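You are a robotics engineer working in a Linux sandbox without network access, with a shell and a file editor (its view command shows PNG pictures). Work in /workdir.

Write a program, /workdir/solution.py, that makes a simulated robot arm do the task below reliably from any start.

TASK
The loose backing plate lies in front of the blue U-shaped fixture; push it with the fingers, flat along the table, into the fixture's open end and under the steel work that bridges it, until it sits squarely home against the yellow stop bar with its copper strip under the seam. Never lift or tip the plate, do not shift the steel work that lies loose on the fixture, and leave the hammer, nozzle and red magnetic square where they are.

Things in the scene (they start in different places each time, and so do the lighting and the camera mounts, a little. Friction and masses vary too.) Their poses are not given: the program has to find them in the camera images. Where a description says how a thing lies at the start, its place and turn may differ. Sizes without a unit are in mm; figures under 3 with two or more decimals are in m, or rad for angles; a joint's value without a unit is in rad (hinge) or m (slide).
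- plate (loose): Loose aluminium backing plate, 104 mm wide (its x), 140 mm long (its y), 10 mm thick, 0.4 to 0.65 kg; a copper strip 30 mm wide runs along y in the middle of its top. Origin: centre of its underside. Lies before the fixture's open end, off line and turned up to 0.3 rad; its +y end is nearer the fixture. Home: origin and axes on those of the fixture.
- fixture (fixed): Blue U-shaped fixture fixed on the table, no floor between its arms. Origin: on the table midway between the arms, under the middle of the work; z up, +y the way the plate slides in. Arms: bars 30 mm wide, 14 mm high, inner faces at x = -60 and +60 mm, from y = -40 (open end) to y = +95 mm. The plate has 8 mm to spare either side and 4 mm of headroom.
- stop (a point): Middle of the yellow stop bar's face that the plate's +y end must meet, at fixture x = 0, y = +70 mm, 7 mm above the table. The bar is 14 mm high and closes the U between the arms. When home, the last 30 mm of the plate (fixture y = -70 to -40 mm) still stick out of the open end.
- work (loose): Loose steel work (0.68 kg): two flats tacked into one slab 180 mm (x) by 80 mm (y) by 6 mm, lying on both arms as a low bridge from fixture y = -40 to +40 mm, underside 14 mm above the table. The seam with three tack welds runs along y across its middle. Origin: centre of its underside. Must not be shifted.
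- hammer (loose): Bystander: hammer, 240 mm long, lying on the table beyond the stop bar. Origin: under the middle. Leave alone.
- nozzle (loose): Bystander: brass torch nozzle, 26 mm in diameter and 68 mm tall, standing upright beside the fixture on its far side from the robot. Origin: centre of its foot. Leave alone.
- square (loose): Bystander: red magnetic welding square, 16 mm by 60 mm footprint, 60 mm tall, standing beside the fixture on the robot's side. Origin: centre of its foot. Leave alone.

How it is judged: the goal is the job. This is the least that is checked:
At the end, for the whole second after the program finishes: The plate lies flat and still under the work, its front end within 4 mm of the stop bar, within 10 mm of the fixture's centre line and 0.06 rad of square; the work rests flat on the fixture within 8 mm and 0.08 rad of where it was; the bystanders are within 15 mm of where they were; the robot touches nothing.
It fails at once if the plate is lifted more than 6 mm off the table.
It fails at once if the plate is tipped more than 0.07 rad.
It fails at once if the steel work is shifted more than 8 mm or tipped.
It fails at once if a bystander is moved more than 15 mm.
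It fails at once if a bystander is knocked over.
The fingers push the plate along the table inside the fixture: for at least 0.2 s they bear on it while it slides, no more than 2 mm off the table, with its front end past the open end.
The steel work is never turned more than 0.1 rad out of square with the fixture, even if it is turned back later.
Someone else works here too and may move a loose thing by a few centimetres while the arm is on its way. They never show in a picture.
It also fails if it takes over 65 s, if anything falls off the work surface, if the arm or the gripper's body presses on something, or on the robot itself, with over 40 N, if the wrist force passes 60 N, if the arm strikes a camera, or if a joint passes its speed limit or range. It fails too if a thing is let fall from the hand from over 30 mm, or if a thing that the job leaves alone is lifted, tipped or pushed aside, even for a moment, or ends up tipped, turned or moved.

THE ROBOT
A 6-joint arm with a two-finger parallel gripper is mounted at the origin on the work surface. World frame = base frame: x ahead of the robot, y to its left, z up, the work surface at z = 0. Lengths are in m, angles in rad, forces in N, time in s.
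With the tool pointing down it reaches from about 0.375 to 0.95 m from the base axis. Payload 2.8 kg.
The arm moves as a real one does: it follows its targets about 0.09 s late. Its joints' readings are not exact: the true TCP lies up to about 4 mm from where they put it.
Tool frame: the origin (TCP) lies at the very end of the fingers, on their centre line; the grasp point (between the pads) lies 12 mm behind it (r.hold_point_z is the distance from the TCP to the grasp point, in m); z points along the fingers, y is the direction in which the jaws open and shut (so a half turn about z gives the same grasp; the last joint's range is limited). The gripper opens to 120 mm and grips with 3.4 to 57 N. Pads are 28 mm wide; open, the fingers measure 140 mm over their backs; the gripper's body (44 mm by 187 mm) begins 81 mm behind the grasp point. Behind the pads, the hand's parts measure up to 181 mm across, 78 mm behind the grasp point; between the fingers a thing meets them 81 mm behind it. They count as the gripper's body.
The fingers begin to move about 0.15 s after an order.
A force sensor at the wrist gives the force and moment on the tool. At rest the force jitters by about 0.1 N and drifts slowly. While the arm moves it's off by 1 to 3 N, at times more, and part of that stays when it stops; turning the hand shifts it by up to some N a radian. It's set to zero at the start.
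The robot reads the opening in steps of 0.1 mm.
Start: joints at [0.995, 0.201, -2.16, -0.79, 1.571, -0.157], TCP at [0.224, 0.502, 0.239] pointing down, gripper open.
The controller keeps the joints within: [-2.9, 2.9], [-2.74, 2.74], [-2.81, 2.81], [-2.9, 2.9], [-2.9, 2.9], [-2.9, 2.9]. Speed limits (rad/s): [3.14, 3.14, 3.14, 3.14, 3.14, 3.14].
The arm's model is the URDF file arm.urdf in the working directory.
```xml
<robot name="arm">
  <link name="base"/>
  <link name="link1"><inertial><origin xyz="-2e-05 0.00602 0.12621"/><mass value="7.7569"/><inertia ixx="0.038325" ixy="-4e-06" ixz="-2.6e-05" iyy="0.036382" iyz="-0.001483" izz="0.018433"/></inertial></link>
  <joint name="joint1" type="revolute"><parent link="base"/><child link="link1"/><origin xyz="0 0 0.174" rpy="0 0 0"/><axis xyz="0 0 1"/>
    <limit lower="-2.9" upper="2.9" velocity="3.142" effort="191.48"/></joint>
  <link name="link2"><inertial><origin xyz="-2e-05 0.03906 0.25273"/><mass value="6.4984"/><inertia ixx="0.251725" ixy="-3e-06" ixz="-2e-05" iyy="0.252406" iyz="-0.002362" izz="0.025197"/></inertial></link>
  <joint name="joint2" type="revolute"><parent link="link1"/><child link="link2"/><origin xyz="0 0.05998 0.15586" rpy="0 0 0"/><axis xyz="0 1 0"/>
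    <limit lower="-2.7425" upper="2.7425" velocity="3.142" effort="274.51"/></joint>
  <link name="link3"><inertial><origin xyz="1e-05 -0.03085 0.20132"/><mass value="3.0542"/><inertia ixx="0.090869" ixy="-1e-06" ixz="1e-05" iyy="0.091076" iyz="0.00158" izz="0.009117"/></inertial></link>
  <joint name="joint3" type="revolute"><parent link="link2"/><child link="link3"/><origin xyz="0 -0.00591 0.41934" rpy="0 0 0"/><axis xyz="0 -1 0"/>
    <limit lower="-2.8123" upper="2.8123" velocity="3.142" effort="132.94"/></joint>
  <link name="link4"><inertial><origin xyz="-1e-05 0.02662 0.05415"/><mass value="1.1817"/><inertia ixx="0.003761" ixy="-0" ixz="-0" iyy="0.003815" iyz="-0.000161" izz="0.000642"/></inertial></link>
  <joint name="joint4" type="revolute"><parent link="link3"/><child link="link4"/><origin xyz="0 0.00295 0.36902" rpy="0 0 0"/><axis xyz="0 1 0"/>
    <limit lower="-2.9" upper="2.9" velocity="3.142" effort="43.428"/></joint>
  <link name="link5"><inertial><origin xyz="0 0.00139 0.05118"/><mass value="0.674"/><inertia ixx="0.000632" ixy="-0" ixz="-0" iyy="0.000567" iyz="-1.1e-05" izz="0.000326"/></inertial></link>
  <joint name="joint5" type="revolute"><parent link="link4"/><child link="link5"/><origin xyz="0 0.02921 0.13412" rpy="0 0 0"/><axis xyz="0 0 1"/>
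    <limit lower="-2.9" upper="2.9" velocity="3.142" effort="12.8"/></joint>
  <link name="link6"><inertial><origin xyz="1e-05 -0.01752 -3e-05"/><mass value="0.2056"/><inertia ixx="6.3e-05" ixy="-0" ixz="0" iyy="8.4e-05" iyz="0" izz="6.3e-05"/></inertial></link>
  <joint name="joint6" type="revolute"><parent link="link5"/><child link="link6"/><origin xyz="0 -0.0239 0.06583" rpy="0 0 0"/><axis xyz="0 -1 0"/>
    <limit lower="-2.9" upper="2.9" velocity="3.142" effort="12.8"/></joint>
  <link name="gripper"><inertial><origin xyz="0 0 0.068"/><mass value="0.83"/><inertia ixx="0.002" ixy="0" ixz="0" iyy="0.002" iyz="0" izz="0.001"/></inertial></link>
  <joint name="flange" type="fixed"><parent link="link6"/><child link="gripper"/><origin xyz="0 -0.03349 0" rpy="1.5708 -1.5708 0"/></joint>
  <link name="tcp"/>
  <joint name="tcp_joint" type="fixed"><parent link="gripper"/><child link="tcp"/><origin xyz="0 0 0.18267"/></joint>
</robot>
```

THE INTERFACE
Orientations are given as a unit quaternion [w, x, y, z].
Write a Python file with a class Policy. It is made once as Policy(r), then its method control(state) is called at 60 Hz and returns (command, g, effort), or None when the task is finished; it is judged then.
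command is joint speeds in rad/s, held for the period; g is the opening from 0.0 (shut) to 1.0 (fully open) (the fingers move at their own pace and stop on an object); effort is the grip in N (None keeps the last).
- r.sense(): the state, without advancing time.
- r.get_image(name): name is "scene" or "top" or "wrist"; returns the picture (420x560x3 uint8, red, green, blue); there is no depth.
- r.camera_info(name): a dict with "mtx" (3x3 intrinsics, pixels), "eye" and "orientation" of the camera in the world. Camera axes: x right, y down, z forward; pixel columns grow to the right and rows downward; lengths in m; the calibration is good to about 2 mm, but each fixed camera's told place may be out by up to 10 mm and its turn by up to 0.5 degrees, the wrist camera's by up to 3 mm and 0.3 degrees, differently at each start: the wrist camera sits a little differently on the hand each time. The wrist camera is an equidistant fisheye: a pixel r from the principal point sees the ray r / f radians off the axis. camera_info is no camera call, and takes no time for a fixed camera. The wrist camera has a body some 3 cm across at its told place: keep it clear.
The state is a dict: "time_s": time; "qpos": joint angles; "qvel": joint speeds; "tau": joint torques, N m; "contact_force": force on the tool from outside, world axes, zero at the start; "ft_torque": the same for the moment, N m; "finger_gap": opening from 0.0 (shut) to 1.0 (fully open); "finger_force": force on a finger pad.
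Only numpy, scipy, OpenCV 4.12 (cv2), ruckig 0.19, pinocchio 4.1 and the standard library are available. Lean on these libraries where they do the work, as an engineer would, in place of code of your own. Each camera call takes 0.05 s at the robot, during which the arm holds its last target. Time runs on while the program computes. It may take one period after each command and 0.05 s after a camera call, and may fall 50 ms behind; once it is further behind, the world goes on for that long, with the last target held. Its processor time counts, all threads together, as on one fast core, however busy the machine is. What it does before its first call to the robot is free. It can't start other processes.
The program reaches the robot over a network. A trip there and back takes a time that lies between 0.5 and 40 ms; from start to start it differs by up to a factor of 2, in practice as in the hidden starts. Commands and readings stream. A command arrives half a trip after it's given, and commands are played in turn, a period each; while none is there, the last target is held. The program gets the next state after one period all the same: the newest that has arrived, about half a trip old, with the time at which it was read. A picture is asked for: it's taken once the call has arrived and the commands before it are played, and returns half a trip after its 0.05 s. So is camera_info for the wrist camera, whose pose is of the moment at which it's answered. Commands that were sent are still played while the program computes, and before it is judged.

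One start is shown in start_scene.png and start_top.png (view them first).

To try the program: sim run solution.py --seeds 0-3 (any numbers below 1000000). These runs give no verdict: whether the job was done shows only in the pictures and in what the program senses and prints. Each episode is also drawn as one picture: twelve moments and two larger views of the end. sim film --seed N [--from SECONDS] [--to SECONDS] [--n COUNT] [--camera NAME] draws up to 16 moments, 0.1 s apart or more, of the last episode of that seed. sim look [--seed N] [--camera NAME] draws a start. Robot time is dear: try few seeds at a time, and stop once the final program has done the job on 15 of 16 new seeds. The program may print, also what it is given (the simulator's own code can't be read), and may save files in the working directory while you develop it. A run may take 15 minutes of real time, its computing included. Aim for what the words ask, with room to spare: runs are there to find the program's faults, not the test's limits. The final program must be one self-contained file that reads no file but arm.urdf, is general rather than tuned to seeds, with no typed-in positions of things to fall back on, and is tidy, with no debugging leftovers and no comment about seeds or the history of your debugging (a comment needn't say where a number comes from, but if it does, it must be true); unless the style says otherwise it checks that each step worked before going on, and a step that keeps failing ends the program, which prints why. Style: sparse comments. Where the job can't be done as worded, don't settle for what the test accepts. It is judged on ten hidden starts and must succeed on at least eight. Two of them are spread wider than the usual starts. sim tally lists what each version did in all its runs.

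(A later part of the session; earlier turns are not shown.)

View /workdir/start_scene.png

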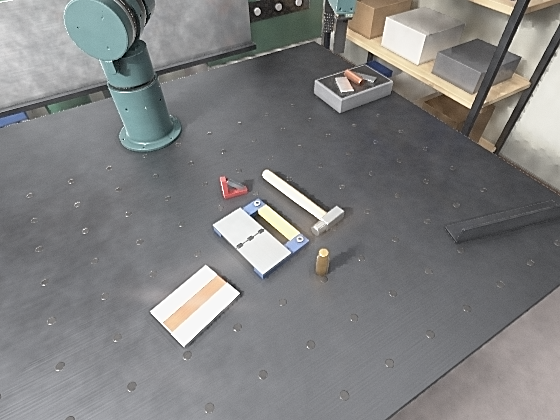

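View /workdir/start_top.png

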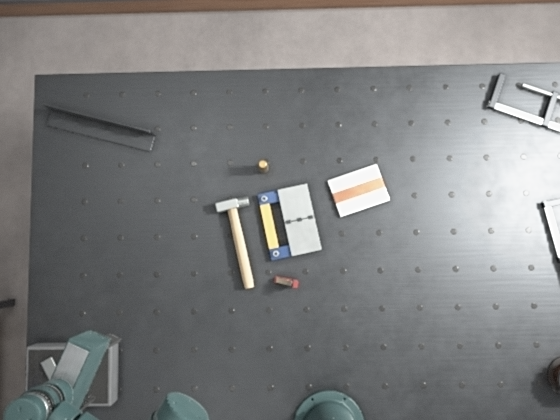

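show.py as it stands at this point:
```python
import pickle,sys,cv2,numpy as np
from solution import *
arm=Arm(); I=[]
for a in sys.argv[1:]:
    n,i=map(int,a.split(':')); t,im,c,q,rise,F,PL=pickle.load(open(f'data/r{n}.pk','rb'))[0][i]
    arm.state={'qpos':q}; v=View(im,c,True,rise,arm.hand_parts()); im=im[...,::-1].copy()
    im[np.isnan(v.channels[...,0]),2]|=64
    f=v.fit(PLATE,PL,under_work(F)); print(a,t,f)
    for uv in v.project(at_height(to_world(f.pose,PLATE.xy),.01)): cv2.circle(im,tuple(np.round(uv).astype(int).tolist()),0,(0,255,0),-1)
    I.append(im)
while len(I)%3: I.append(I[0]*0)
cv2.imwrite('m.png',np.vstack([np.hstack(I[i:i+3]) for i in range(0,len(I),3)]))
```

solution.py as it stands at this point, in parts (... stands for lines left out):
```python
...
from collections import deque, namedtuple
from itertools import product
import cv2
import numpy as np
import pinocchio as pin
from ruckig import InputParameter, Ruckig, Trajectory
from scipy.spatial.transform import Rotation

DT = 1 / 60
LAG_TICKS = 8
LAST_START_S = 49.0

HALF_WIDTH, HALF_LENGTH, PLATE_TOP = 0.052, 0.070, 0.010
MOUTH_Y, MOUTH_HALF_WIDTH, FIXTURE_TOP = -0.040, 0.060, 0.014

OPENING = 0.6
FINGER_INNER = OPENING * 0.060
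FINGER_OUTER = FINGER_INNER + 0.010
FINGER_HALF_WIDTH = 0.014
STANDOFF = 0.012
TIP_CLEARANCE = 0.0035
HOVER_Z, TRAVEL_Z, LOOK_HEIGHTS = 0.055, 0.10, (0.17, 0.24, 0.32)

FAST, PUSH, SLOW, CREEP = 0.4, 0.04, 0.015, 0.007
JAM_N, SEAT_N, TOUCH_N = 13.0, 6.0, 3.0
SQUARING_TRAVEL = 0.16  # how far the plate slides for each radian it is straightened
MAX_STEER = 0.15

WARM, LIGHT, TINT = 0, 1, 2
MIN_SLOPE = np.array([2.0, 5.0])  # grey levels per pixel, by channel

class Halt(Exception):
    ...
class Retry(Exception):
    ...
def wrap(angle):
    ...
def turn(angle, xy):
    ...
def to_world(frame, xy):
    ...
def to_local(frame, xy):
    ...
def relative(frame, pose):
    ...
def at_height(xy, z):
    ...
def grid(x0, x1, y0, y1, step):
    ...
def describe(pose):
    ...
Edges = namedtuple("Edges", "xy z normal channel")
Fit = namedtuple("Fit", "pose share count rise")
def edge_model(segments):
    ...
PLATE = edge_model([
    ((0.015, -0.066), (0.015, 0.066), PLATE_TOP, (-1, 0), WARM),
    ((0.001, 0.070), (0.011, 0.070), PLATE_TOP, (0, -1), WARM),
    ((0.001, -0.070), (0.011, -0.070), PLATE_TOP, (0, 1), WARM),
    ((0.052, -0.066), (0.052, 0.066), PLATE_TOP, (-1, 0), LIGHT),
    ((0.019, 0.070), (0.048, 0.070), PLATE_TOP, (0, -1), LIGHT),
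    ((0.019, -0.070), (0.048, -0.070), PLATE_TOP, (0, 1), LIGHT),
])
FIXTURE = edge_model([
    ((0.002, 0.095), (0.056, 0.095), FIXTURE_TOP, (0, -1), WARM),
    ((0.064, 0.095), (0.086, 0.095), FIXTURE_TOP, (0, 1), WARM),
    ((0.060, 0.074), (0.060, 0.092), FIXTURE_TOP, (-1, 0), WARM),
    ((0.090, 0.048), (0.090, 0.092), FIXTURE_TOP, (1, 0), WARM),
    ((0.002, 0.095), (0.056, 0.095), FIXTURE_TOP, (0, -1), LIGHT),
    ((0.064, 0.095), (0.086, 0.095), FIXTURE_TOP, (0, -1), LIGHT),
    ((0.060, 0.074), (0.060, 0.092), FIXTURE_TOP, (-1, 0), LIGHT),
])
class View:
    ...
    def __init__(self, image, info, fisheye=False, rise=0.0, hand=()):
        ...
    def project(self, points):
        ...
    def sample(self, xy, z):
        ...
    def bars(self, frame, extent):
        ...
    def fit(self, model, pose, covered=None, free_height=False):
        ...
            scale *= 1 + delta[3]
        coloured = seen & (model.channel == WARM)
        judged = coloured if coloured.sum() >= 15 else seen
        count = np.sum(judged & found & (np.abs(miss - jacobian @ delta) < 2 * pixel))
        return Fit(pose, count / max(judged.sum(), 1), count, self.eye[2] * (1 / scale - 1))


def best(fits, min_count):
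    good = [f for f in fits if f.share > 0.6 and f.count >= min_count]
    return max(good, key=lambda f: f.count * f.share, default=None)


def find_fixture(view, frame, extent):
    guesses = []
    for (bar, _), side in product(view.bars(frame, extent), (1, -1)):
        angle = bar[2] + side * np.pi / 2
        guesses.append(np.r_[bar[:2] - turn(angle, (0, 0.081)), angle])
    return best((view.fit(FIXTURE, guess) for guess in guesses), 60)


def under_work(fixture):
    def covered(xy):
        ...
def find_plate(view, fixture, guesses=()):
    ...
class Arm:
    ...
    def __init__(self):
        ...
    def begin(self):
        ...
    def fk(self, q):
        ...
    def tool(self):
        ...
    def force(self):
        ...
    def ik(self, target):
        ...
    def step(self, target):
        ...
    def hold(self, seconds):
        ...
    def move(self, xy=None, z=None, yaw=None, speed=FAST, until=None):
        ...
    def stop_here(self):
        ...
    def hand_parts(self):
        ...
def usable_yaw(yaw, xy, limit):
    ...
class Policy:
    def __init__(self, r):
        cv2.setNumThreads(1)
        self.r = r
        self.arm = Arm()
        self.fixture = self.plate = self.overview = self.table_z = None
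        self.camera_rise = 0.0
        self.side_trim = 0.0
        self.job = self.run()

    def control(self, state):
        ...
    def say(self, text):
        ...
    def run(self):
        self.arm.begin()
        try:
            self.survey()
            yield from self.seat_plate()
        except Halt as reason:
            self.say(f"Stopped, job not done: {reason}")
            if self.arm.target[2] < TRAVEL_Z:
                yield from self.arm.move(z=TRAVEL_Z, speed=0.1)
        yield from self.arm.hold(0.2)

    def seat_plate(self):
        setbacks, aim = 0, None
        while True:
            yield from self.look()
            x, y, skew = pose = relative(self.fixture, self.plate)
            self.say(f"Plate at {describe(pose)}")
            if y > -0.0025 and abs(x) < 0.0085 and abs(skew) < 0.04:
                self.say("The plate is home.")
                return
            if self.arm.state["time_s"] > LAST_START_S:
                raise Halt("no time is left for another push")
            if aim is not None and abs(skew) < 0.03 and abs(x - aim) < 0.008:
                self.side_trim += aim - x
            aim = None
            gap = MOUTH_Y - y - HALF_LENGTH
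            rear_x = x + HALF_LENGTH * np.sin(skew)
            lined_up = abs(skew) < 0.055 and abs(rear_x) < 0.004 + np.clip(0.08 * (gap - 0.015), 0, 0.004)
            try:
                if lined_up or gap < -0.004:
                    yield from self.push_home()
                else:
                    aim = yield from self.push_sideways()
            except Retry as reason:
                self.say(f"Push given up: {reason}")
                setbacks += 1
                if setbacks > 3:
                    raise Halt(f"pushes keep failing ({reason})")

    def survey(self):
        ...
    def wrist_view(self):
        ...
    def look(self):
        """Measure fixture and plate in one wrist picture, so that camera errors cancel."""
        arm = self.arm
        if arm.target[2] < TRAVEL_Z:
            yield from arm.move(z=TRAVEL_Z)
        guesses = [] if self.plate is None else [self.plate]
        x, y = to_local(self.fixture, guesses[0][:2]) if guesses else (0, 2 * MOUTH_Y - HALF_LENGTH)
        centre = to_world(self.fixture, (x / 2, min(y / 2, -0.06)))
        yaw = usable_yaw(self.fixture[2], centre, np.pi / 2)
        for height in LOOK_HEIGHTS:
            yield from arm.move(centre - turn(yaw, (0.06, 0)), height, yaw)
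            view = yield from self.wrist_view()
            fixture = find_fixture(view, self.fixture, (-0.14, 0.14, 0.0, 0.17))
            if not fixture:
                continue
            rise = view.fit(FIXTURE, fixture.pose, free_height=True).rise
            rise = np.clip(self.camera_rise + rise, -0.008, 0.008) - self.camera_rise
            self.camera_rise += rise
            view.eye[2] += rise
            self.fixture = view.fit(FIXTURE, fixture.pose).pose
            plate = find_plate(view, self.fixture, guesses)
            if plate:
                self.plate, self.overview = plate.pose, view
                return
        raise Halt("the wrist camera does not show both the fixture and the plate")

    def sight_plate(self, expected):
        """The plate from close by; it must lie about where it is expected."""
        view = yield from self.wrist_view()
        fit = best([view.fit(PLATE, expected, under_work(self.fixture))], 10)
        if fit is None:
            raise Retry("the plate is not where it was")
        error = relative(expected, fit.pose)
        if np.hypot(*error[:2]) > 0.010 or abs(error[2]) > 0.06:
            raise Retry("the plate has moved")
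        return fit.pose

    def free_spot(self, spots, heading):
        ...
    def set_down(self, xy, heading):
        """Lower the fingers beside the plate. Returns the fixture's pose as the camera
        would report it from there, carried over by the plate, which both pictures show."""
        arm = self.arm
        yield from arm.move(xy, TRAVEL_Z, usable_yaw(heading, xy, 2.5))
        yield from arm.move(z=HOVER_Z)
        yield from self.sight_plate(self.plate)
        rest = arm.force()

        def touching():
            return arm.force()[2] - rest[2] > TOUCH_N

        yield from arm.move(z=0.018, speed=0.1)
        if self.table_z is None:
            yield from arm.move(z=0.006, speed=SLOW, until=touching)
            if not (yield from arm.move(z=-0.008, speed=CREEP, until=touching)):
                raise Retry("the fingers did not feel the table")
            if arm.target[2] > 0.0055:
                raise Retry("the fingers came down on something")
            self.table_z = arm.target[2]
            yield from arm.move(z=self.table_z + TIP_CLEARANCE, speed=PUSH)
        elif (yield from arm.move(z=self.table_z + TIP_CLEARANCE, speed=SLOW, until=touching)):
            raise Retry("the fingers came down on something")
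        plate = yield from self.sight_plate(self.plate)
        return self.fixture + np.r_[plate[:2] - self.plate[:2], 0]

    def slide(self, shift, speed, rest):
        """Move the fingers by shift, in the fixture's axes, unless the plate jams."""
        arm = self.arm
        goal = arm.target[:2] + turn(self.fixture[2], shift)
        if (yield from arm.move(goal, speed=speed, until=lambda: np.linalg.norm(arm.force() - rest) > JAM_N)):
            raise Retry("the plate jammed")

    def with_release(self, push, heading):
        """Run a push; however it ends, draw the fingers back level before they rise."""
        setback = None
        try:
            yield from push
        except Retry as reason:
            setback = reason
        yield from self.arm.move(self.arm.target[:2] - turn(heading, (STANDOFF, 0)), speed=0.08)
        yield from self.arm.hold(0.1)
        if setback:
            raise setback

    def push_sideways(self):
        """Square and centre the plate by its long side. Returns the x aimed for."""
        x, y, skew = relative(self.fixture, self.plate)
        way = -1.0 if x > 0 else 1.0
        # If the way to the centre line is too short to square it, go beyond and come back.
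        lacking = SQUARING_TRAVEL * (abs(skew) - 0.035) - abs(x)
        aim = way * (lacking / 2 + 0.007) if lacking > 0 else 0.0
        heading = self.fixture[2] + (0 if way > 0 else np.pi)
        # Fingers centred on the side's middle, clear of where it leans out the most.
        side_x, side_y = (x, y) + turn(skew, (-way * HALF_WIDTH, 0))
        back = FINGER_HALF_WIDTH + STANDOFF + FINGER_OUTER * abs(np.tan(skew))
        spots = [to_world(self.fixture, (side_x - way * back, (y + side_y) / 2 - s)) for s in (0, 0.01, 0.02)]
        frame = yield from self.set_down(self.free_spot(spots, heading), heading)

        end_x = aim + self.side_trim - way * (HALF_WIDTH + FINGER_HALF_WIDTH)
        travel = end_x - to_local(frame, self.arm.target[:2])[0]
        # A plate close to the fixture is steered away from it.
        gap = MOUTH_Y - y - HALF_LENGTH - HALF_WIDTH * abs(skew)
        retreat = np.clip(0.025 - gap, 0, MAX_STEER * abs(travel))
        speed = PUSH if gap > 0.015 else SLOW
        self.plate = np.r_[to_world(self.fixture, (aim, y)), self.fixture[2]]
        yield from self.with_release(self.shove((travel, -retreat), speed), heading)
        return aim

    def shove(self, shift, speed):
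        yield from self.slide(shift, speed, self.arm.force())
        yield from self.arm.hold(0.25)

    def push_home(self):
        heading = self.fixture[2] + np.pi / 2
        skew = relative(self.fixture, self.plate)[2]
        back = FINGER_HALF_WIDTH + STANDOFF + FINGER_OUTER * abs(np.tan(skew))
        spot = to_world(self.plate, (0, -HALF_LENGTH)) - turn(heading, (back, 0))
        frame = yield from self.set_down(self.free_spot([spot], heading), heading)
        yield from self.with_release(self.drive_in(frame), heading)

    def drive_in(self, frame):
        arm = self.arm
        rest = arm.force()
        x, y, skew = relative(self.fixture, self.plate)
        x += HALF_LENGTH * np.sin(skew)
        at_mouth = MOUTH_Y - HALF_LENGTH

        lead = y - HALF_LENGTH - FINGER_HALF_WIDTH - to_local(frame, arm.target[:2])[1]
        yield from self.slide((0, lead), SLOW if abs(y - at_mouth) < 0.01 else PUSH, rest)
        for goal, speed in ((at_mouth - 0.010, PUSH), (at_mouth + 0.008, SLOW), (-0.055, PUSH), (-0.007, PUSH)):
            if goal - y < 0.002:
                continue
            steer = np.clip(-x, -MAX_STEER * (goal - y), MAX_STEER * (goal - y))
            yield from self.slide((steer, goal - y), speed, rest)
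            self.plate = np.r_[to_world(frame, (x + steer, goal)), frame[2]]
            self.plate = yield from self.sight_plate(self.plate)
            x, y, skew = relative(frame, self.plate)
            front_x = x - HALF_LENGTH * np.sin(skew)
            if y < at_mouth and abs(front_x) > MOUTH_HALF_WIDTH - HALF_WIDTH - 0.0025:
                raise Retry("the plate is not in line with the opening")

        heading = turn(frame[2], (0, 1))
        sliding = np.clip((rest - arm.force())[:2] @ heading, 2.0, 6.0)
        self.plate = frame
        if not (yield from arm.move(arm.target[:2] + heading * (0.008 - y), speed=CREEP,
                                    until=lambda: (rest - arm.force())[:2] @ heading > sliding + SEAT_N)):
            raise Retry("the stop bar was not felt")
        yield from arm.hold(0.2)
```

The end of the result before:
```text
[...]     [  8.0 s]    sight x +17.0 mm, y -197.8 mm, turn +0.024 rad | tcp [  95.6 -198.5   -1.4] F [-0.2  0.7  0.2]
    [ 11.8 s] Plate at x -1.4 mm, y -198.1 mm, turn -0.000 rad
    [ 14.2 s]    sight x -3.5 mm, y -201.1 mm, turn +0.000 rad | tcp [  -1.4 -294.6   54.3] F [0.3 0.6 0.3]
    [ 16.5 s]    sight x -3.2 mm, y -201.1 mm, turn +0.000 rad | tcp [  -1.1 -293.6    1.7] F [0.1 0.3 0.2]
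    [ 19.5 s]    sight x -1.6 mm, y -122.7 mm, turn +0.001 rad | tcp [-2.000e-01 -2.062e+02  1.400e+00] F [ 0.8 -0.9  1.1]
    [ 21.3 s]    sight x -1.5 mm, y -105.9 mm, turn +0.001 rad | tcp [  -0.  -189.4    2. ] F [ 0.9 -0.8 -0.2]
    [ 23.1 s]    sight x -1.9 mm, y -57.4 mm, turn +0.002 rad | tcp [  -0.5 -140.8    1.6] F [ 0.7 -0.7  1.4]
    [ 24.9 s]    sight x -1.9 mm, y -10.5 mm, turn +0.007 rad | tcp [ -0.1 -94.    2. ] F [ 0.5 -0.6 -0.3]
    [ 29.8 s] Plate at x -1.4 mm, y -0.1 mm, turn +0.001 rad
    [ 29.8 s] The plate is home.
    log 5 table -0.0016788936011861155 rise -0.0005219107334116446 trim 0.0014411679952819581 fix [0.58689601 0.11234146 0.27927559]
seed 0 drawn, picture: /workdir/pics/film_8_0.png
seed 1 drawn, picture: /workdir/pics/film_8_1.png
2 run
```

```bash
cd /workdir; python3 show.py 6:-4 6:-3 6:-2 6:-1 5:-1 5:-2
cat > plot.py <<'E'
import pickle,sys,numpy as np
np.set_printoptions(precision=1,suppress=True,linewidth=200)
from solution import *
P,L=pickle.load(open(f'data/r{sys.argv[1]}.pk','rb')); F=P[-1][5]
L=L[(L[:,0]>float(sys.argv[2]))&(L[:,0]<float(sys.argv[3]))][::int(sys.argv[4])]
for l in L: print('%.2f'%l[0],np.r_[to_local(F,l[1:3]),l[3]]*1e3,np.r_[to_local(F,l[5:7]),l[7]]*1e3,np.r_[turn(-F[2],l[8:10]),l[10]])
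E
python3 plot.py 5 6.5 11 6; echo; python3 plot.py 5 21 28 6
```

View /workdir/m.png

View /workdir/pics/film_8_0.png

```text
6:-4 32.6 Fit(pose=array([ 0.6217638 ,  0.13161227, -0.08507609]), share=np.float64(0.9642857142857143), count=np.int64(27), rise=np.float64(0.0))
6:-3 37.3583 Fit(pose=array([ 0.62084234,  0.14001166, -0.08802794]), share=np.float64(1.0), count=np.int64(30), rise=np.float64(0.0))
6:-2 38.4333 Fit(pose=array([ 0.62150831,  0.13953786, -0.09101453]), share=np.float64(1.0), count=np.int64(32), rise=np.float64(0.0))
6:-1 39.55 Fit(pose=array([ 0.62223206,  0.13970716, -0.09114866]), share=np.float64(1.0), count=np.int64(32), rise=np.float64(0.0))
5:-1 29.775 Fit(pose=array([0.58559271, 0.11187661, 0.28019383]), share=np.float64(1.0), count=np.int64(30), rise=np.float64(0.0))
5:-2 24.9417 Fit(pose=array([0.58818285, 0.10103939, 0.28597741]), share=np.float64(1.0), count=np.int64(28), rise=np.float64(0.0))
6.51 [  95.1 -197.6    3.3] [  95.3 -197.2    4.3] [-0.1  0.1  0.2]
6.61 [  95.1 -197.6    2.6] [  95.3 -197.2    3.6] [-0.2  0.3  0.1]
6.71 [  95.1 -197.6    1.9] [  95.3 -197.2    2.9] [-0.5  0.1  0.5]
6.81 [  95.1 -197.6    1.2] [  95.3 -197.2    2.2] [-0.1  0.3  0. ]
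6.91 [  95.1 -197.6    0.5] [  95.3 -197.2    1.5] [-0.2  0.2  0.2]
7.01 [  95.1 -197.6   -0.2] [  95.3 -197.2    0.8] [-0.1  0.1  0.3]
7.11 [  95.1 -197.6   -0.9] [  95.2 -197.5    0.1] [-0.1  0.6  0.4]
7.21 [  95.1 -197.6   -1.6] [  94.9 -198.2   -0.6] [-0.4  0.   0.2]
7.31 [  95.1 -197.6   -2.3] [  94.8 -198.4   -1.3] [-0.3  0.1  0.4]
7.41 [  94.8 -198.5   -1.7] [  94.9 -198.5   -1.7] [-3.   0.7  4.3]
7.51 [  94.8 -198.5   -0.8] [  95.  -198.5   -1.7] [-6.   1.9  8.7]
7.61 [  94.8 -198.5    1.4] [  94.9 -198.5   -1.7] [-5.1  2.5  7.3]
7.71 [  94.8 -198.5    1.8] [  95.  -198.5   -1.7] [-4.9  2.5  7.1]
7.81 [  94.8 -198.5    1.8] [  95.  -198.5   -1.7] [-4.8  2.5  7.1]
7.91 [  94.8 -198.5    1.8] [  94.9 -198.5   -1.7] [-3.8  2.1  5.4]
8.01 [  94.8 -198.5    1.8] [  95.  -198.9   -1.4] [-0.   0.7  0.2]
8.24 [  93.6 -198.5    1.8] [  95.8 -199.5    2.9] [-0.3  0.2  0.1]
8.34 [  90.1 -198.4    1.8] [  96.  -199.5    4.1] [ 0.4 -0.2  0.4]
8.44 [  86.1 -198.4    1.8] [  91.6 -198.7    3. ] [-0.1  0.2  0.1]
8.54 [  82.1 -198.4    1.8] [  85.9 -197.9    1.3] [-0.4  0.6 -0.4]
8.64 [  78.1 -198.4    1.8] [  82.7 -198.2    2.2] [ 0.6 -0.2 -0.5]
8.74 [  74.1 -198.4    1.8] [  79.  -198.2    2.3] [ 0.9 -0.1 -0.8]
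8.84 [  70.1 -198.4    1.8] [  75.2 -198.1    2.4] [ 1.  -0.1 -0.3]
8.94 [  66.8 -198.4    1.8] [  71.3 -198.2    2.4] [ 0.7  0.3 -0.6]
9.04 [  65.8 -198.4    1.8] [  67.7 -198.3    2.4] [ 0.9  0.  -0.1]
9.14 [  65.8 -198.4    1.8] [  65.7 -198.5    2.4] [0.8 0.3 0.6]
9.24 [  65.8 -198.4    1.8] [  65.5 -198.5    2.4] [1.  0.5 0.6]
9.34 [  65.8 -198.4    1.8] [  65.6 -198.5    2.4] [0.9 0.6 0.5]
9.44 [  68.4 -198.4    1.8] [  65.6 -198.5    2.4] [1.  0.8 0.6]
9.54 [  74.3 -198.4    1.8] [  65.6 -198.5    2.4] [0.9 1.  0.7]
9.64 [  77.6 -198.4    1.8] [  69.4 -201.5    4.3] [-0.9 -0.1  0. ]
9.74 [  77.8 -198.4    1.8] [  75.8 -203.4    5.8] [ 0.5 -0.4  1.1]
9.84 [  77.8 -198.4    2. ] [  76.5 -201.     3. ] [-0.2  0.   0.4]
9.94 [  77.8 -198.4    6.3] [  76.6 -199.2    1.3] [-0.3  0.2 -0.2]
10.04 [  77.8 -198.4   21.3] [  76.4 -197.9    1. ] [ 0.5 -0.5  0.7]
10.14 [  77.8 -198.4   45.4] [  75.1 -196.4    6.2] [-0.1 -0.3 -2.5]
10.24 [  77.8 -198.4   71.2] [  79.5 -198.5   31.6] [ 0.5 -0.3  1.4]
10.34 [  77.8 -198.4   90.7] [  79.9 -198.6   57.8] [ 0.2 -0.8  0.3]
10.44 [  77.8 -198.4   99. ] [  81.4 -199.2   82.6] [-0.3 -0.   2.2]
10.54 [  77.8 -198.4  100. ] [  81.8 -199.4   96.9] [-0.1 -0.2  1.2]
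10.64 [  76.7 -197.7  100.5] [  79.3 -197.8   98.5] [-0.2 -0.1  0.2]
10.74 [  69.9 -192.8  104. ] [  76.7 -196.5   97.2] [ 0.3 -0.1 -0.2]
10.84 [  54.1 -181.5  112. ] [  70.9 -193.5   98.7] [ 0.4 -0.1  0.3]
10.94 [  29.7 -164.   124.3] [  57.9 -184.3  104.1] [1.2 0.3 0.4]

21.01 [  -0.1 -189.3    1.8] [  -0.  -189.8    2. ] [ 0.4 -0.7 -0.4]
21.11 [  -0.1 -189.3    1.8] [  -0.  -189.4    2. ] [ 0.3 -1.1 -0.3]
21.21 [  -0.1 -189.3    1.8] [  -0.  -189.4    2. ] [ 0.4 -1.  -0.2]
21.44 [  -0.1 -189.3    1.8] [  -0.1 -189.4    2. ] [ 0.4 -1.  -0.3]
21.54 [  -0.1 -187.6    1.8] [  -0.1 -189.4    2. ] [ 0.6 -1.  -0.2]
21.64 [  -0.1 -183.9    1.8] [  -0.2 -189.1    2. ] [ 0.5 -1.8  0.6]
21.74 [  -0.2 -179.9    1.8] [  -0.1 -186.1    2. ] [ 0.1 -1.7  1.3]
21.84 [  -0.2 -175.9    1.8] [  -0.2 -181.7    2. ] [ 0.4 -1.2  1.6]
21.94 [  -0.2 -171.9    1.8] [  -0.2 -177.5    2. ] [ 0.3 -1.4  1.2]
22.04 [  -0.2 -167.9    1.8] [  -0.1 -173.5    1.9] [ 0.4 -1.6  1.7]
22.14 [  -0.2 -163.9    1.8] [  -0.1 -169.3    1.9] [ 0.6 -1.2  1.7]
22.24 [  -0.3 -159.9    1.8] [  -0.1 -165.3    1.9] [ 0.8 -1.5  2.1]
22.34 [  -0.3 -155.9    1.8] [  -0.3 -161.1    1.7] [ 0.3 -1.4  2.1]
22.44 [  -0.3 -151.9    1.8] [  -0.3 -157.1    1.7] [ 0.7 -1.6  2.1]
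22.54 [  -0.3 -147.9    1.8] [  -0.4 -153.1    1.7] [ 0.4 -1.3  2.1]
22.64 [  -0.3 -144.     1.8] [  -0.4 -149.1    1.7] [-0.1 -1.8  2.3]
22.74 [  -0.4 -141.7    1.8] [  -0.4 -145.1    1.7] [ 0.3 -1.8  1.9]
22.84 [  -0.4 -141.5    1.8] [  -0.4 -141.8    1.6] [ 0.6 -0.8  1.9]
22.94 [  -0.4 -141.5    1.8] [  -0.5 -140.8    1.6] [ 0.6 -1.   1.5]
23.04 [  -0.4 -141.5    1.8] [  -0.5 -140.8    1.6] [ 0.5 -1.   1.3]
23.27 [  -0.4 -141.4    1.8] [  -0.5 -140.8    1.6] [ 0.3 -0.9  1.3]
23.38 [  -0.4 -139.8    1.8] [  -0.5 -140.8    1.6] [ 0.3 -1.   1.4]
23.48 [  -0.3 -136.1    1.8] [  -0.5 -140.8    1.6] [ 0.1 -1.7  0.8]
23.57 [  -0.3 -132.1    1.8] [  -0.6 -137.8    1.6] [ 0.2 -1.   0. ]
23.68 [  -0.3 -128.1    1.8] [  -0.6 -133.4    1.6] [ 0.1 -1.1 -0.5]
23.77 [  -0.3 -124.1    1.8] [  -0.4 -129.1    1.7] [ 0.3 -1.  -0.7]
23.88 [  -0.3 -120.1    1.8] [  -0.2 -125.1    1.8] [ 0.4 -0.7 -0.8]
23.98 [  -0.3 -116.1    1.8] [  -0.1 -121.4    1.9] [ 0.8 -0.7 -0.8]
24.07 [  -0.2 -112.1    1.8] [  -0.2 -117.5    1.9] [ 0.2 -0.8 -1. ]
24.18 [  -0.2 -108.1    1.8] [  -0.2 -113.6    1.9] [ 0.2 -0.8 -0.3]
24.27 [  -0.2 -104.1    1.8] [  -0.1 -109.6    2. ] [ 0.5 -1.  -0.4]
24.38 [  -0.2 -100.1    1.8] [  -0.1 -105.6    2. ] [ 0.4 -0.9 -0.9]
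24.48 [ -0.2 -96.2   1.8] [  -0.1 -101.6    2. ] [ 0.5 -1.  -1. ]
24.57 [ -0.2 -94.2   1.8] [ -0.1 -97.7   2. ] [ 0.2 -0.9 -0.9]
24.68 [ -0.2 -94.1   1.8] [ -0.  -94.6   2. ] [ 0.5 -0.4 -0.7]
24.77 [ -0.2 -94.1   1.8] [ -0.1 -94.    2. ] [ 0.5 -0.8 -0.3]
24.88 [ -0.2 -94.1   1.8] [ -0.1 -94.    2. ] [ 0.2 -0.7 -0.3]
25.11 [ -0.2 -94.    1.8] [ -0.1 -93.9   2. ] [ 0.3 -0.7 -0.2]
25.21 [ -0.2 -93.6   1.8] [ -0.1 -94.    2. ] [ 0.4 -0.7 -0.2]
25.31 [ -0.2 -92.9   1.8] [ -0.1 -93.9   2. ] [ 0.5 -0.8 -0. ]
25.41 [ -0.2 -92.2   1.8] [ -0.2 -93.8   2. ] [ 0.5 -1.1  0.4]
25.51 [ -0.2 -91.5   1.8] [ -0.2 -93.    1.9] [ 0.6 -1.1  0.9]
25.61 [ -0.2 -90.8   1.8] [ -0.1 -92.2   1.9] [ 0.5 -1.2  0.9]
25.71 [ -0.2 -90.1   1.8] [ -0.1 -91.3   1.9] [ 0.7 -1.4  1.5]
25.81 [ -0.2 -89.4   1.8] [ -0.1 -90.6   1.9] [ 0.4 -1.3  1.9]
25.91 [ -0.2 -88.7   1.8] [ -0.1 -89.8   1.8] [ 0.7 -1.3  1.8]
26.01 [ -0.2 -88.    1.8] [ -0.3 -89.1   1.7] [ 0.7 -1.3  1.9]
26.11 [ -0.2 -87.3   1.8] [ -0.4 -88.3   1.6] [ 0.7 -1.6  1.8]
26.21 [ -0.2 -86.6   1.8] [ -0.5 -87.4   1.5] [ 0.8 -1.4  1.6]
26.31 [ -0.2 -85.9   1.8] [ -0.6 -86.8   1.5] [ 1.8 -2.7 -1.5]
26.41 [ -0.2 -85.2   1.8] [ -0.7 -86.9   1.6] [ 1.9 -4.3 -2.7]
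26.51 [ -0.2 -84.5   1.8] [ -0.7 -86.8   1.7] [ 1.7 -5.6 -2.9]
26.61 [ -0.2 -83.8   1.8] [ -0.6 -86.8   1.9] [ 1.6 -7.2 -3.1]
26.71 [ -0.6 -86.8   2. ] [ -0.6 -86.8   2.1] [ 1.5 -8.8 -2.8]
26.81 [ -0.6 -86.8   2. ] [ -0.6 -86.8   2.2] [ 1.7 -8.7 -2.8]
26.91 [ -0.6 -86.8   2. ] [ -0.5 -86.8   2.2] [ 1.5 -9.2 -2.9]
27.01 [ -0.6 -89.4   2. ] [ -0.5 -86.7   2.2] [ 1.6 -9.4 -2.8]
27.11 [ -0.6 -95.4   2. ] [ -0.4 -86.7   2.3] [ 1.8 -9.2 -2.9]
27.21 [ -0.6 -98.6   2. ] [ -0.8 -86.8   1.8] [ 0.5 -1.9 -1.3]
27.31 [ -0.6 -98.8   2. ] [ -1.  -90.4   2.2] [-0.  -0.1  0.8]
27.41 [ -0.6 -98.8   2.1] [ -0.5 -94.1   2.4] [0.3 0.4 0.3]
27.51 [ -0.6 -98.8   6.5] [  0.2 -96.6   2.8] [ 0.4 -0.2  0.5]
27.61 [ -0.6 -98.8  21.4] [ -1.3 -97.8   2.4] [ 0.5  0.5 -0.6]
27.71 [ -0.6 -98.8  45.6] [  0.3 -99.3  12.6] [ 0.4  0.2 -0.9]
27.81 [ -0.6 -98.8  71.3] [   2.6 -100.4   35. ] [-0.9 -0.   0. ]
27.91 [ -0.6 -98.8  90.8] [   3.2 -100.7   61.4] [-0.2 -0.   0.3]
```

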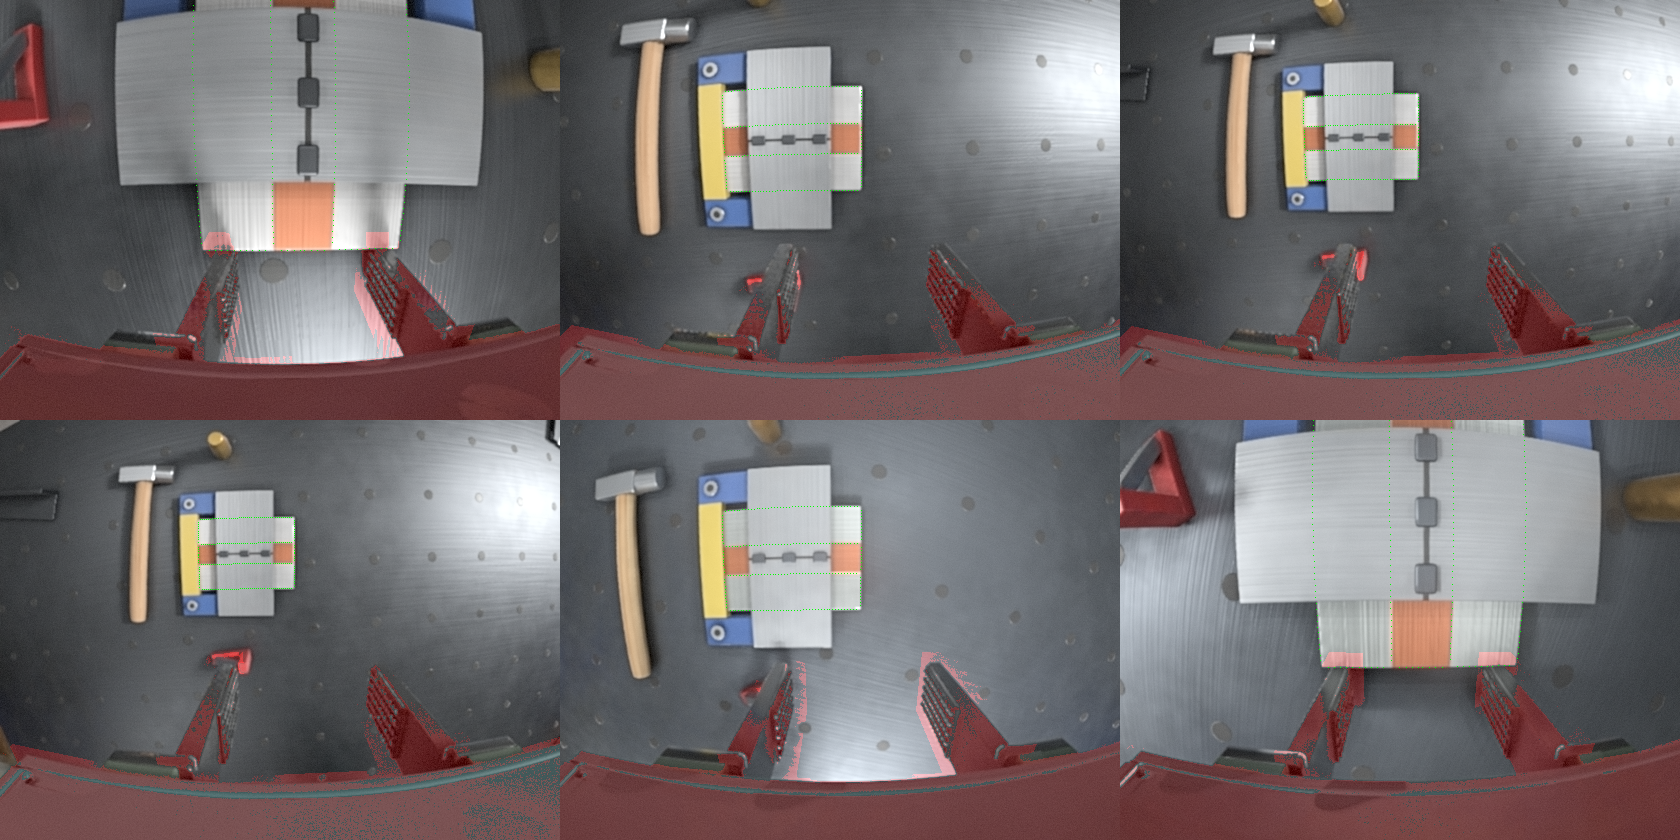

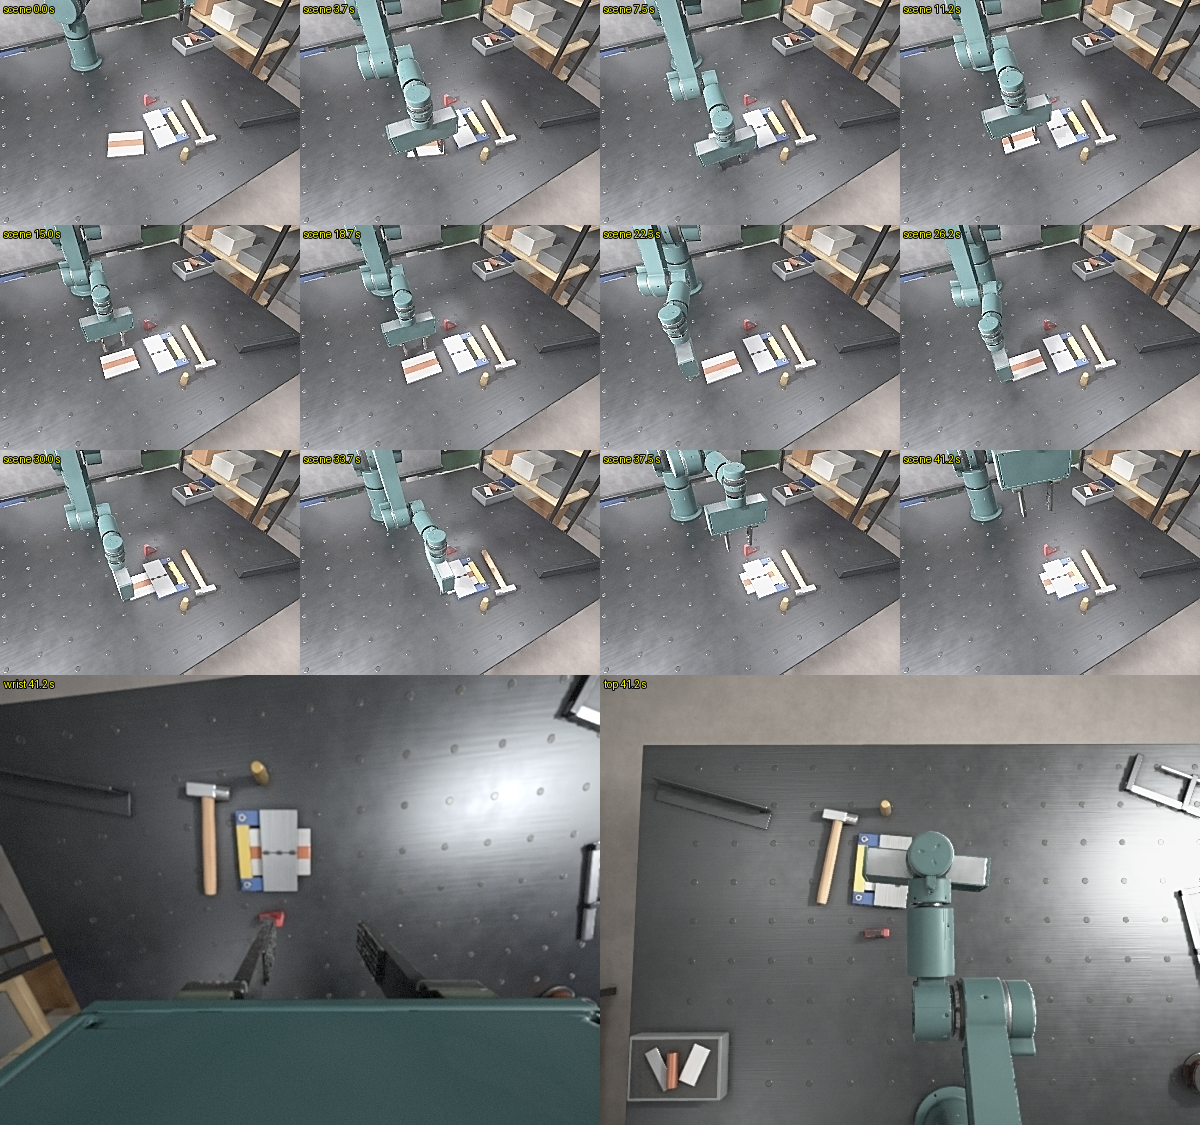

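```bash
cd /workdir; python3 - <<'E'
s=open('solution.py').read()
def rep(a,b):
    global s
    assert s.count(a)==1,a
    s=s.replace(a,b)
rep("LAST_START_S = 49.0","DEADLINE_S = 62.0")
rep("13.0, 6.0, 3.0","12.0, 3.5, 3.0")
rep('''def best(fits, min_count):
    good = [f for f in fits if f.share > 0.6 and f.count >= min_count]
    return max(good, key=lambda f: f.count * f.share, default=None)


def find_fixture(view, frame, extent):
    guesses = []
''','''def score(fit):
    return fit.count * fit.share if fit else 0


def best(fits, min_count):
    return max((f for f in fits if f.share > 0.6 and f.count >= min_count), key=score, default=None)


def find_fixture(view, frame, extent, guesses=()):
    guesses = list(guesses)
''')
rep("(-0.14, 0.14, 0.0, 0.17))","(-0.14, 0.14, 0.0, 0.17), [self.fixture])")
rep('''        if fit is None:
            raise Retry("the plate is not where it was")
        error = relative(expected, fit.pose)
        if np.hypot(*error[:2]) > 0.010 or abs(error[2]) > 0.06:
            raise Retry("the plate has moved")
''','''        rival = find_plate(view, self.fixture)
        if score(rival) > 1.3 * score(fit):
            fit = rival
        if fit is None:
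            raise Retry("the plate is not in sight")
        error = relative(expected, fit.pose)
        if np.hypot(*error[:2]) > 0.010 or abs(error[2]) > 0.06:
            self.plate = fit.pose
            raise Retry("the plate is not where it was expected")
''')
rep('''            yield from self.seat_plate()
        except Halt as reason:
            self.say(f"Stopped, job not done: {reason}")
            if self.arm.target[2] < TRAVEL_Z:
                yield from self.arm.move(z=TRAVEL_Z, speed=0.1)
''','''            for speeds in self.seat_plate():
                yield speeds
                if self.arm.state["time_s"] > DEADLINE_S:
                    raise Halt("time is up")
        except Halt as reason:
            self.say(f"Stopped without seeing the plate home: {reason}")
            yield from self.withdraw()
''')
rep('''            if self.arm.state["time_s"] > LAST_START_S:
                raise Halt("no time is left for another push")
''','')
rep('''                self.side_trim += aim - x
''','''                self.side_trim += aim - x  # offset between camera and fingers
''')
rep("self.overview = self.table_z = None","self.overview = self.table_z = self.push_heading = None")
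rep('''        if arm.target[2] < TRAVEL_Z:
            yield from arm.move(z=TRAVEL_Z)
        guesses''','''        yield from self.withdraw()
        guesses''')
rep('''            yield from arm.move(z=self.table_z + TIP_CLEARANCE, speed=PUSH)
        elif (yield from arm.move(z=self.table_z + TIP_CLEARANCE, speed=SLOW, until=touching)):
            raise Retry("the fingers came down on something")
        plate = yield from self.sight_plate(self.plate)
''','''            # The joints have play, so the pushing height is always reached from above.
            yield from arm.move(z=self.table_z + 0.012, speed=0.1)
            yield from arm.hold(0.2)
        if (yield from arm.move(z=self.table_z + TIP_CLEARANCE, speed=SLOW, until=touching)):
            raise Retry("the fingers came down on something")
        plate = yield from self.sight_plate(self.plate)
        self.push_heading = heading
''')
a=s.index("    def with_release"); b=s.index("    def push_sideways")
s=s[:a]+'''    def withdraw(self):
        """Draw the fingers back level before they rise, so that they cannot lift the plate."""
        arm = self.arm
        if self.push_heading is not None:
            yield from arm.move(arm.target[:2] - turn(self.push_heading, (0.016, 0)), speed=0.08)
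            yield from arm.hold(0.15)
            self.push_heading = None
        if arm.target[2] < TRAVEL_Z:
            yield from arm.move(z=TRAVEL_Z)

'''+s[b:]
rep('''        yield from self.with_release(self.shove((travel, -retreat), speed), heading)
        return aim

    def shove(self, shift, speed):
        yield from self.slide(shift, speed, self.arm.force())
        yield from self.arm.hold(0.25)

    def push_home(self):
''','''        yield from self.slide((travel, -retreat), speed, self.arm.force())
        yield from self.arm.hold(0.25)
        return aim

    def push_home(self):
        """Push on the rear end in legs, steering after each, then creep until the stop is felt."""
        arm = self.arm
''')
rep('''        skew = relative(self.fixture, self.plate)[2]
''','''        x, y, skew = relative(self.fixture, self.plate)
''')
rep('''        yield from self.with_release(self.drive_in(frame), heading)

    def drive_in(self, frame):
        arm = self.arm
        rest = arm.force()
        x, y, skew = relative(self.fixture, self.plate)
        x += HALF_LENGTH * np.sin(skew)
        at_mouth = MOUTH_Y - HALF_LENGTH

''','''
        rest = arm.force()
        x += HALF_LENGTH * np.sin(skew)  # the plate straightens about its rear end
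        at_mouth = MOUTH_Y - HALF_LENGTH
''')
rep("SLOW if abs(y - at_mouth) < 0.01 else PUSH","SLOW if min(abs(y - at_mouth), abs(y)) < 0.012 else PUSH")
a=s.index("        heading = turn(frame[2], (0, 1))")
s=s[:a]+'''        ahead = turn(heading, (1, 0))

        def resistance():
            return (rest - arm.force())[:2] @ ahead

        limit = np.clip(resistance(), 1.5, 6.0) + SEAT_N
        self.plate = frame
        goal = arm.target[:2] + ahead * (0.010 - y)
        if not (yield from arm.move(goal, speed=CREEP, until=lambda: resistance() > limit)):
            raise Retry("the stop bar was not felt")
'''
rep("(-0.007, PUSH)","(-0.008, PUSH)")
open('solution.py','w').write(s)
E
cat solution.py tail.py > dev.py; sim run dev.py --seeds 2-6
```

```text
seed 2: ran (39.14 s, 0.07 s of it while the program computed)
  peaks (forces smoothed over 0.04 s; joint_speed as a share of its limit): {'wrist_N': 9.68, 'joint_speed': 0.7}
  printed:
    [  2.2 s] Plate at x -4.3 mm, y -167.7 mm, turn -0.208 rad
    [  4.0 s]    sight x -3.6 mm, y -166.9 mm, turn -0.208 rad | tcp [ -90.5 -162.7   55.1] F [-0.2  0.3  0.3]
    [  8.6 s]    sight x -4.2 mm, y -166.9 mm, turn -0.208 rad | tcp [ -90.5 -161.9    2.6] F [ 0.  -0.1 -0. ]
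    [ 12.6 s] Plate at x +19.0 mm, y -156.7 mm, turn -0.040 rad
    [ 14.6 s]    sight x +18.5 mm, y -156.6 mm, turn -0.042 rad | tcp [  99.7 -158.4   55.1] F [-0.3  0.1  0.2]
    [ 16.8 s]    sight x +18.6 mm, y -156.7 mm, turn -0.039 rad | tcp [  98.8 -158.     2.8] F [-0.1 -0.2  0.2]
    [ 20.8 s] Plate at x -2.0 mm, y -157.8 mm, turn -0.000 rad
    [ 23.1 s]    sight x +0.5 mm, y -159.3 mm, turn +0.001 rad | tcp [  -1.2 -254.3   55. ] F [-0.1 -0.   0.4]
    [ 25.4 s]    sight x +0.6 mm, y -158.9 mm, turn +0.002 rad | tcp [  -1.9 -253.7    2.8] F [-0.1  0.   0. ]
    [ 27.4 s]    sight x +1.6 mm, y -123.0 mm, turn -0.004 rad | tcp [  -0.9 -204.6    2.2] F [-0.1 -1.2  1.4]
    [ 29.3 s]    sight x +4.0 mm, y -104.0 mm, turn -0.004 rad | tcp [   2.  -185.5    3.8] F [-0.1 -0.9 -0.6]
    [ 31.2 s]    sight x -0.3 mm, y -55.7 mm, turn -0.004 rad | tcp [  -2.7 -136.9    1.4] F [-0.  -1.2  1.3]
    [ 33.0 s]    sight x +5.2 mm, y -9.5 mm, turn -0.004 rad | tcp [  3.2 -90.8   4.1] F [-0.3 -0.7 -0.1]
    [ 37.5 s] Plate at x +1.6 mm, y -1.2 mm, turn -0.002 rad
    [ 37.5 s] The plate is home.
    log 10 table -0.0007064535258779203 rise 0.0007927205674757992 trim 0.0019740304124874278 fix [ 0.5551868   0.14454034 -0.06658608]
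seed 3: ran (32.63 s, 0.07 s of it while the program computed)
  peaks (forces smoothed over 0.04 s; joint_speed as a share of its limit): {'wrist_N': 9.7, 'joint_speed': 0.69}
  printed:
    [  2.3 s] Plate at x +30.3 mm, y -193.6 mm, turn +0.012 rad
    [  4.3 s]    sight x +31.1 mm, y -194.4 mm, turn +0.014 rad | tcp [ 110.5 -194.6   55.7] F [ 0.  -0.1 -0.1]
    [  9.0 s]    sight x +31.6 mm, y -193.5 mm, turn +0.014 rad | tcp [ 108.8 -194.4    1.6] F [ 0.  -0.1 -0.2]
    [ 13.2 s] Plate at x +1.1 mm, y -194.6 mm, turn -0.002 rad
    [ 15.5 s]    sight x +0.2 mm, y -195.4 mm, turn -0.001 rad | tcp [   1.5 -291.3   54.9] F [ 0.  -0.1 -0.3]
    [ 17.8 s]    sight x +0.6 mm, y -195.0 mm, turn +0.000 rad | tcp [   1.  -290.5    1.9] F [-0.1  0.2 -0. ]
    [ 20.8 s]    sight x -1.1 mm, y -119.4 mm, turn -0.000 rad | tcp [-2.000e-01 -2.039e+02  1.800e+00] F [ 0.1 -1.2  0.8]
    [ 22.6 s]    sight x -0.2 mm, y -103.1 mm, turn -0.001 rad | tcp [   0.7 -187.5    2.1] F [ 0.2 -1.  -0.6]
    [ 24.4 s]    sight x -0.6 mm, y -54.9 mm, turn +0.001 rad | tcp [   0.4 -139.4    1.9] F [-0.  -1.1  1.3]
    [ 26.2 s]    sight x -0.8 mm, y -8.8 mm, turn +0.007 rad | tcp [  0.6 -93.2   2. ] F [-0.  -0.5 -0.7]
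    [ 31.0 s] Plate at x -0.5 mm, y -0.9 mm, turn +0.001 rad
    [ 31.0 s] The plate is home.
    log 9 table -0.0015391546424228797 rise -0.0016711303982040247 trim -0.0010537792895795632 fix [0.54681059 0.15866722 0.13254433]
seed 4: ran (32.06 s, 0.12 s of it while the program computed)
  peaks (forces smoothed over 0.04 s; joint_speed as a share of its limit): {'wrist_N': 9.68, 'joint_speed': 0.7}
  printed:
    [  2.1 s] Plate at x +40.6 mm, y -172.7 mm, turn -0.011 rad
    [  4.2 s]    sight x +40.7 mm, y -172.7 mm, turn -0.011 rad | tcp [ 121.1 -173.8   55.9] F [ 0.1 -0.  -0.1]
    [  8.9 s]    sight x +41.2 mm, y -172.7 mm, turn -0.013 rad | tcp [ 119.5 -173.6    1.6] F [0.  0.3 0.3]
    [ 13.3 s] Plate at x +0.7 mm, y -173.6 mm, turn +0.001 rad
    [ 15.7 s]    sight x -1.2 mm, y -173.3 mm, turn +0.003 rad | tcp [   1.6 -270.3   54.9] F [ 0.1 -0.   0.4]
    [ 18.0 s]    sight x -0.9 mm, y -173.0 mm, turn +0.003 rad | tcp [   0.8 -269.1    1.9] F [0.2 0.2 0.2]
    [ 20.4 s]    sight x -1.9 mm, y -118.5 mm, turn +0.003 rad | tcp [  -0.6 -203.2    1.3] F [-0.2 -0.9  1.2]
    [ 22.2 s]    sight x -1.0 mm, y -101.8 mm, turn +0.003 rad | tcp [   0.5 -186.3    1.8] F [ 0.4 -1.1  1.3]
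    [ 24.0 s]    sight x -1.5 mm, y -54.6 mm, turn +0.005 rad | tcp [  -0.2 -139.2    2. ] F [-0.3 -0.8  0.1]
    [ 25.8 s]    sight x -2.6 mm, y -7.2 mm, turn +0.014 rad | tcp [ -0.7 -91.7   1.7] F [ 0.  -1.   1.2]
    [ 30.4 s] Plate at x -1.0 mm, y -1.1 mm, turn +0.002 rad
    [ 30.4 s] The plate is home.
    log 8 table -0.0016416607462124977 rise 0.0023459471629968744 trim -0.0007224290191265494 fix [ 0.60576852  0.23013729 -0.06590149]
seed 5: ran (30.37 s, 0.07 s of it while the program computed)
  peaks (forces smoothed over 0.04 s; joint_speed as a share of its limit): {'wrist_N': 12.58, 'joint_speed': 0.7}
  printed:
    [  2.0 s] Plate at x -21.1 mm, y -150.1 mm, turn -0.159 rad
    [  3.8 s]    sight x -20.7 mm, y -149.6 mm, turn -0.158 rad | tcp [-104.8 -146.4   55.2] F [ 0.5 -0.2  0.1]
    [  8.3 s]    sight x -21.1 mm, y -149.7 mm, turn -0.157 rad | tcp [-105.4 -145.9    2.5] F [0.4 0.  0.1]
    [ 12.3 s] Plate at x +2.5 mm, y -142.6 mm, turn -0.006 rad
    [ 14.7 s]    sight x -0.1 mm, y -139.3 mm, turn -0.006 rad | tcp [   3.2 -239.6   55.3] F [ 0.1 -0.1  0. ]
    [ 16.9 s]    sight x -0.1 mm, y -139.1 mm, turn -0.004 rad | tcp [   2.1 -238.5    2.7] F [-0.2  0.1  0.3]
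    [ 18.7 s]    sight x -1.9 mm, y -113.1 mm, turn -0.006 rad | tcp [   0.6 -199.9    2.9] F [ 0.8 -1.  -0.1]
    [ 20.3 s]    sight x -2.1 mm, y -99.0 mm, turn -0.002 rad | tcp [ 1.000e-01 -1.857e+02  3.500e+00] F [-0.5 -0.8  0.3]
    [ 22.2 s]    sight x -3.9 mm, y -51.1 mm, turn -0.003 rad | tcp [  -1.8 -137.7    2. ] F [ 0.  -1.4  1. ]
    [ 24.0 s]    sight x -1.6 mm, y -4.7 mm, turn -0.004 rad | tcp [  0.8 -91.5   3.8] F [-0.2 -1.2 -0.5]
    [ 28.7 s] Plate at x +1.2 mm, y -0.7 mm, turn +0.005 rad
    [ 28.7 s] The plate is home.
    log 7 table -0.0006695626703352997 rise 0.0008959316807062456 trim -0.002501518461619163 fix [0.53387746 0.24347945 0.01088275]
seed 6: ran (32.4 s)
  peaks (forces smoothed over 0.04 s; joint_speed as a share of its limit): {'wrist_N': 11.72, 'joint_speed': 0.72}
  printed:
    [  2.0 s] Plate at x +26.4 mm, y -193.0 mm, turn +0.213 rad
    [  4.0 s]    sight x +26.8 mm, y -192.9 mm, turn +0.221 rad | tcp [ 115.1 -188.5   55.7] F [ 0.1 -0.1  0. ]
    [  8.7 s]    sight x +27.2 mm, y -192.8 mm, turn +0.222 rad | tcp [ 113.4 -188.5    1.9] F [ 0.  -0.   0.5]
    [ 13.2 s] Plate at x -7.8 mm, y -184.5 mm, turn +0.001 rad
    [ 15.6 s]    sight x -7.6 mm, y -184.2 mm, turn +0.001 rad | tcp [  -7.3 -281.2   54.9] F [-0.4  0.4  0.2]
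    [ 17.9 s]    sight x -7.4 mm, y -183.5 mm, turn +0.003 rad | tcp [  -7.7 -280.4    2.1] F [-0.1  0.3  0.1]
    [ 20.7 s]    sight x -2.1 mm, y -117.9 mm, turn +0.002 rad | tcp [  -1.  -202.3    1.8] F [-0.5 -1.   1.5]
    [ 22.4 s]    sight x +0.1 mm, y -101.7 mm, turn +0.002 rad | tcp [   3.  -186.2    2.8] F [-0.4 -0.6 -0.6]
    [ 24.3 s]    sight x -0.7 mm, y -53.7 mm, turn +0.001 rad | tcp [   2.1 -138.2    1.8] F [ 0.1 -1.1  1.5]
    [ 26.1 s]    sight x +1.6 mm, y -6.8 mm, turn +0.008 rad | tcp [  4.9 -91.2   3.2] F [-0.1  0.3  0.4]
    [ 30.7 s] Plate at x +0.5 mm, y -0.4 mm, turn +0.000 rad
    [ 30.7 s] The plate is home.
    log 11 table -0.0012926829909744864 rise -0.0028904458612166966 trim -0.0002327011544586222 fix [0.48624747 0.19059412 0.04959706]
seed 2 drawn, picture: /workdir/pics/film_13_2.png
seed 3 drawn, picture: /workdir/pics/film_13_3.png
seed 4 drawn, picture: /workdir/pics/film_13_4.png
seed 5 drawn, picture: /workdir/pics/film_13_5.png
seed 6 drawn, picture: /workdir/pics/film_13_6.png
5 run
```

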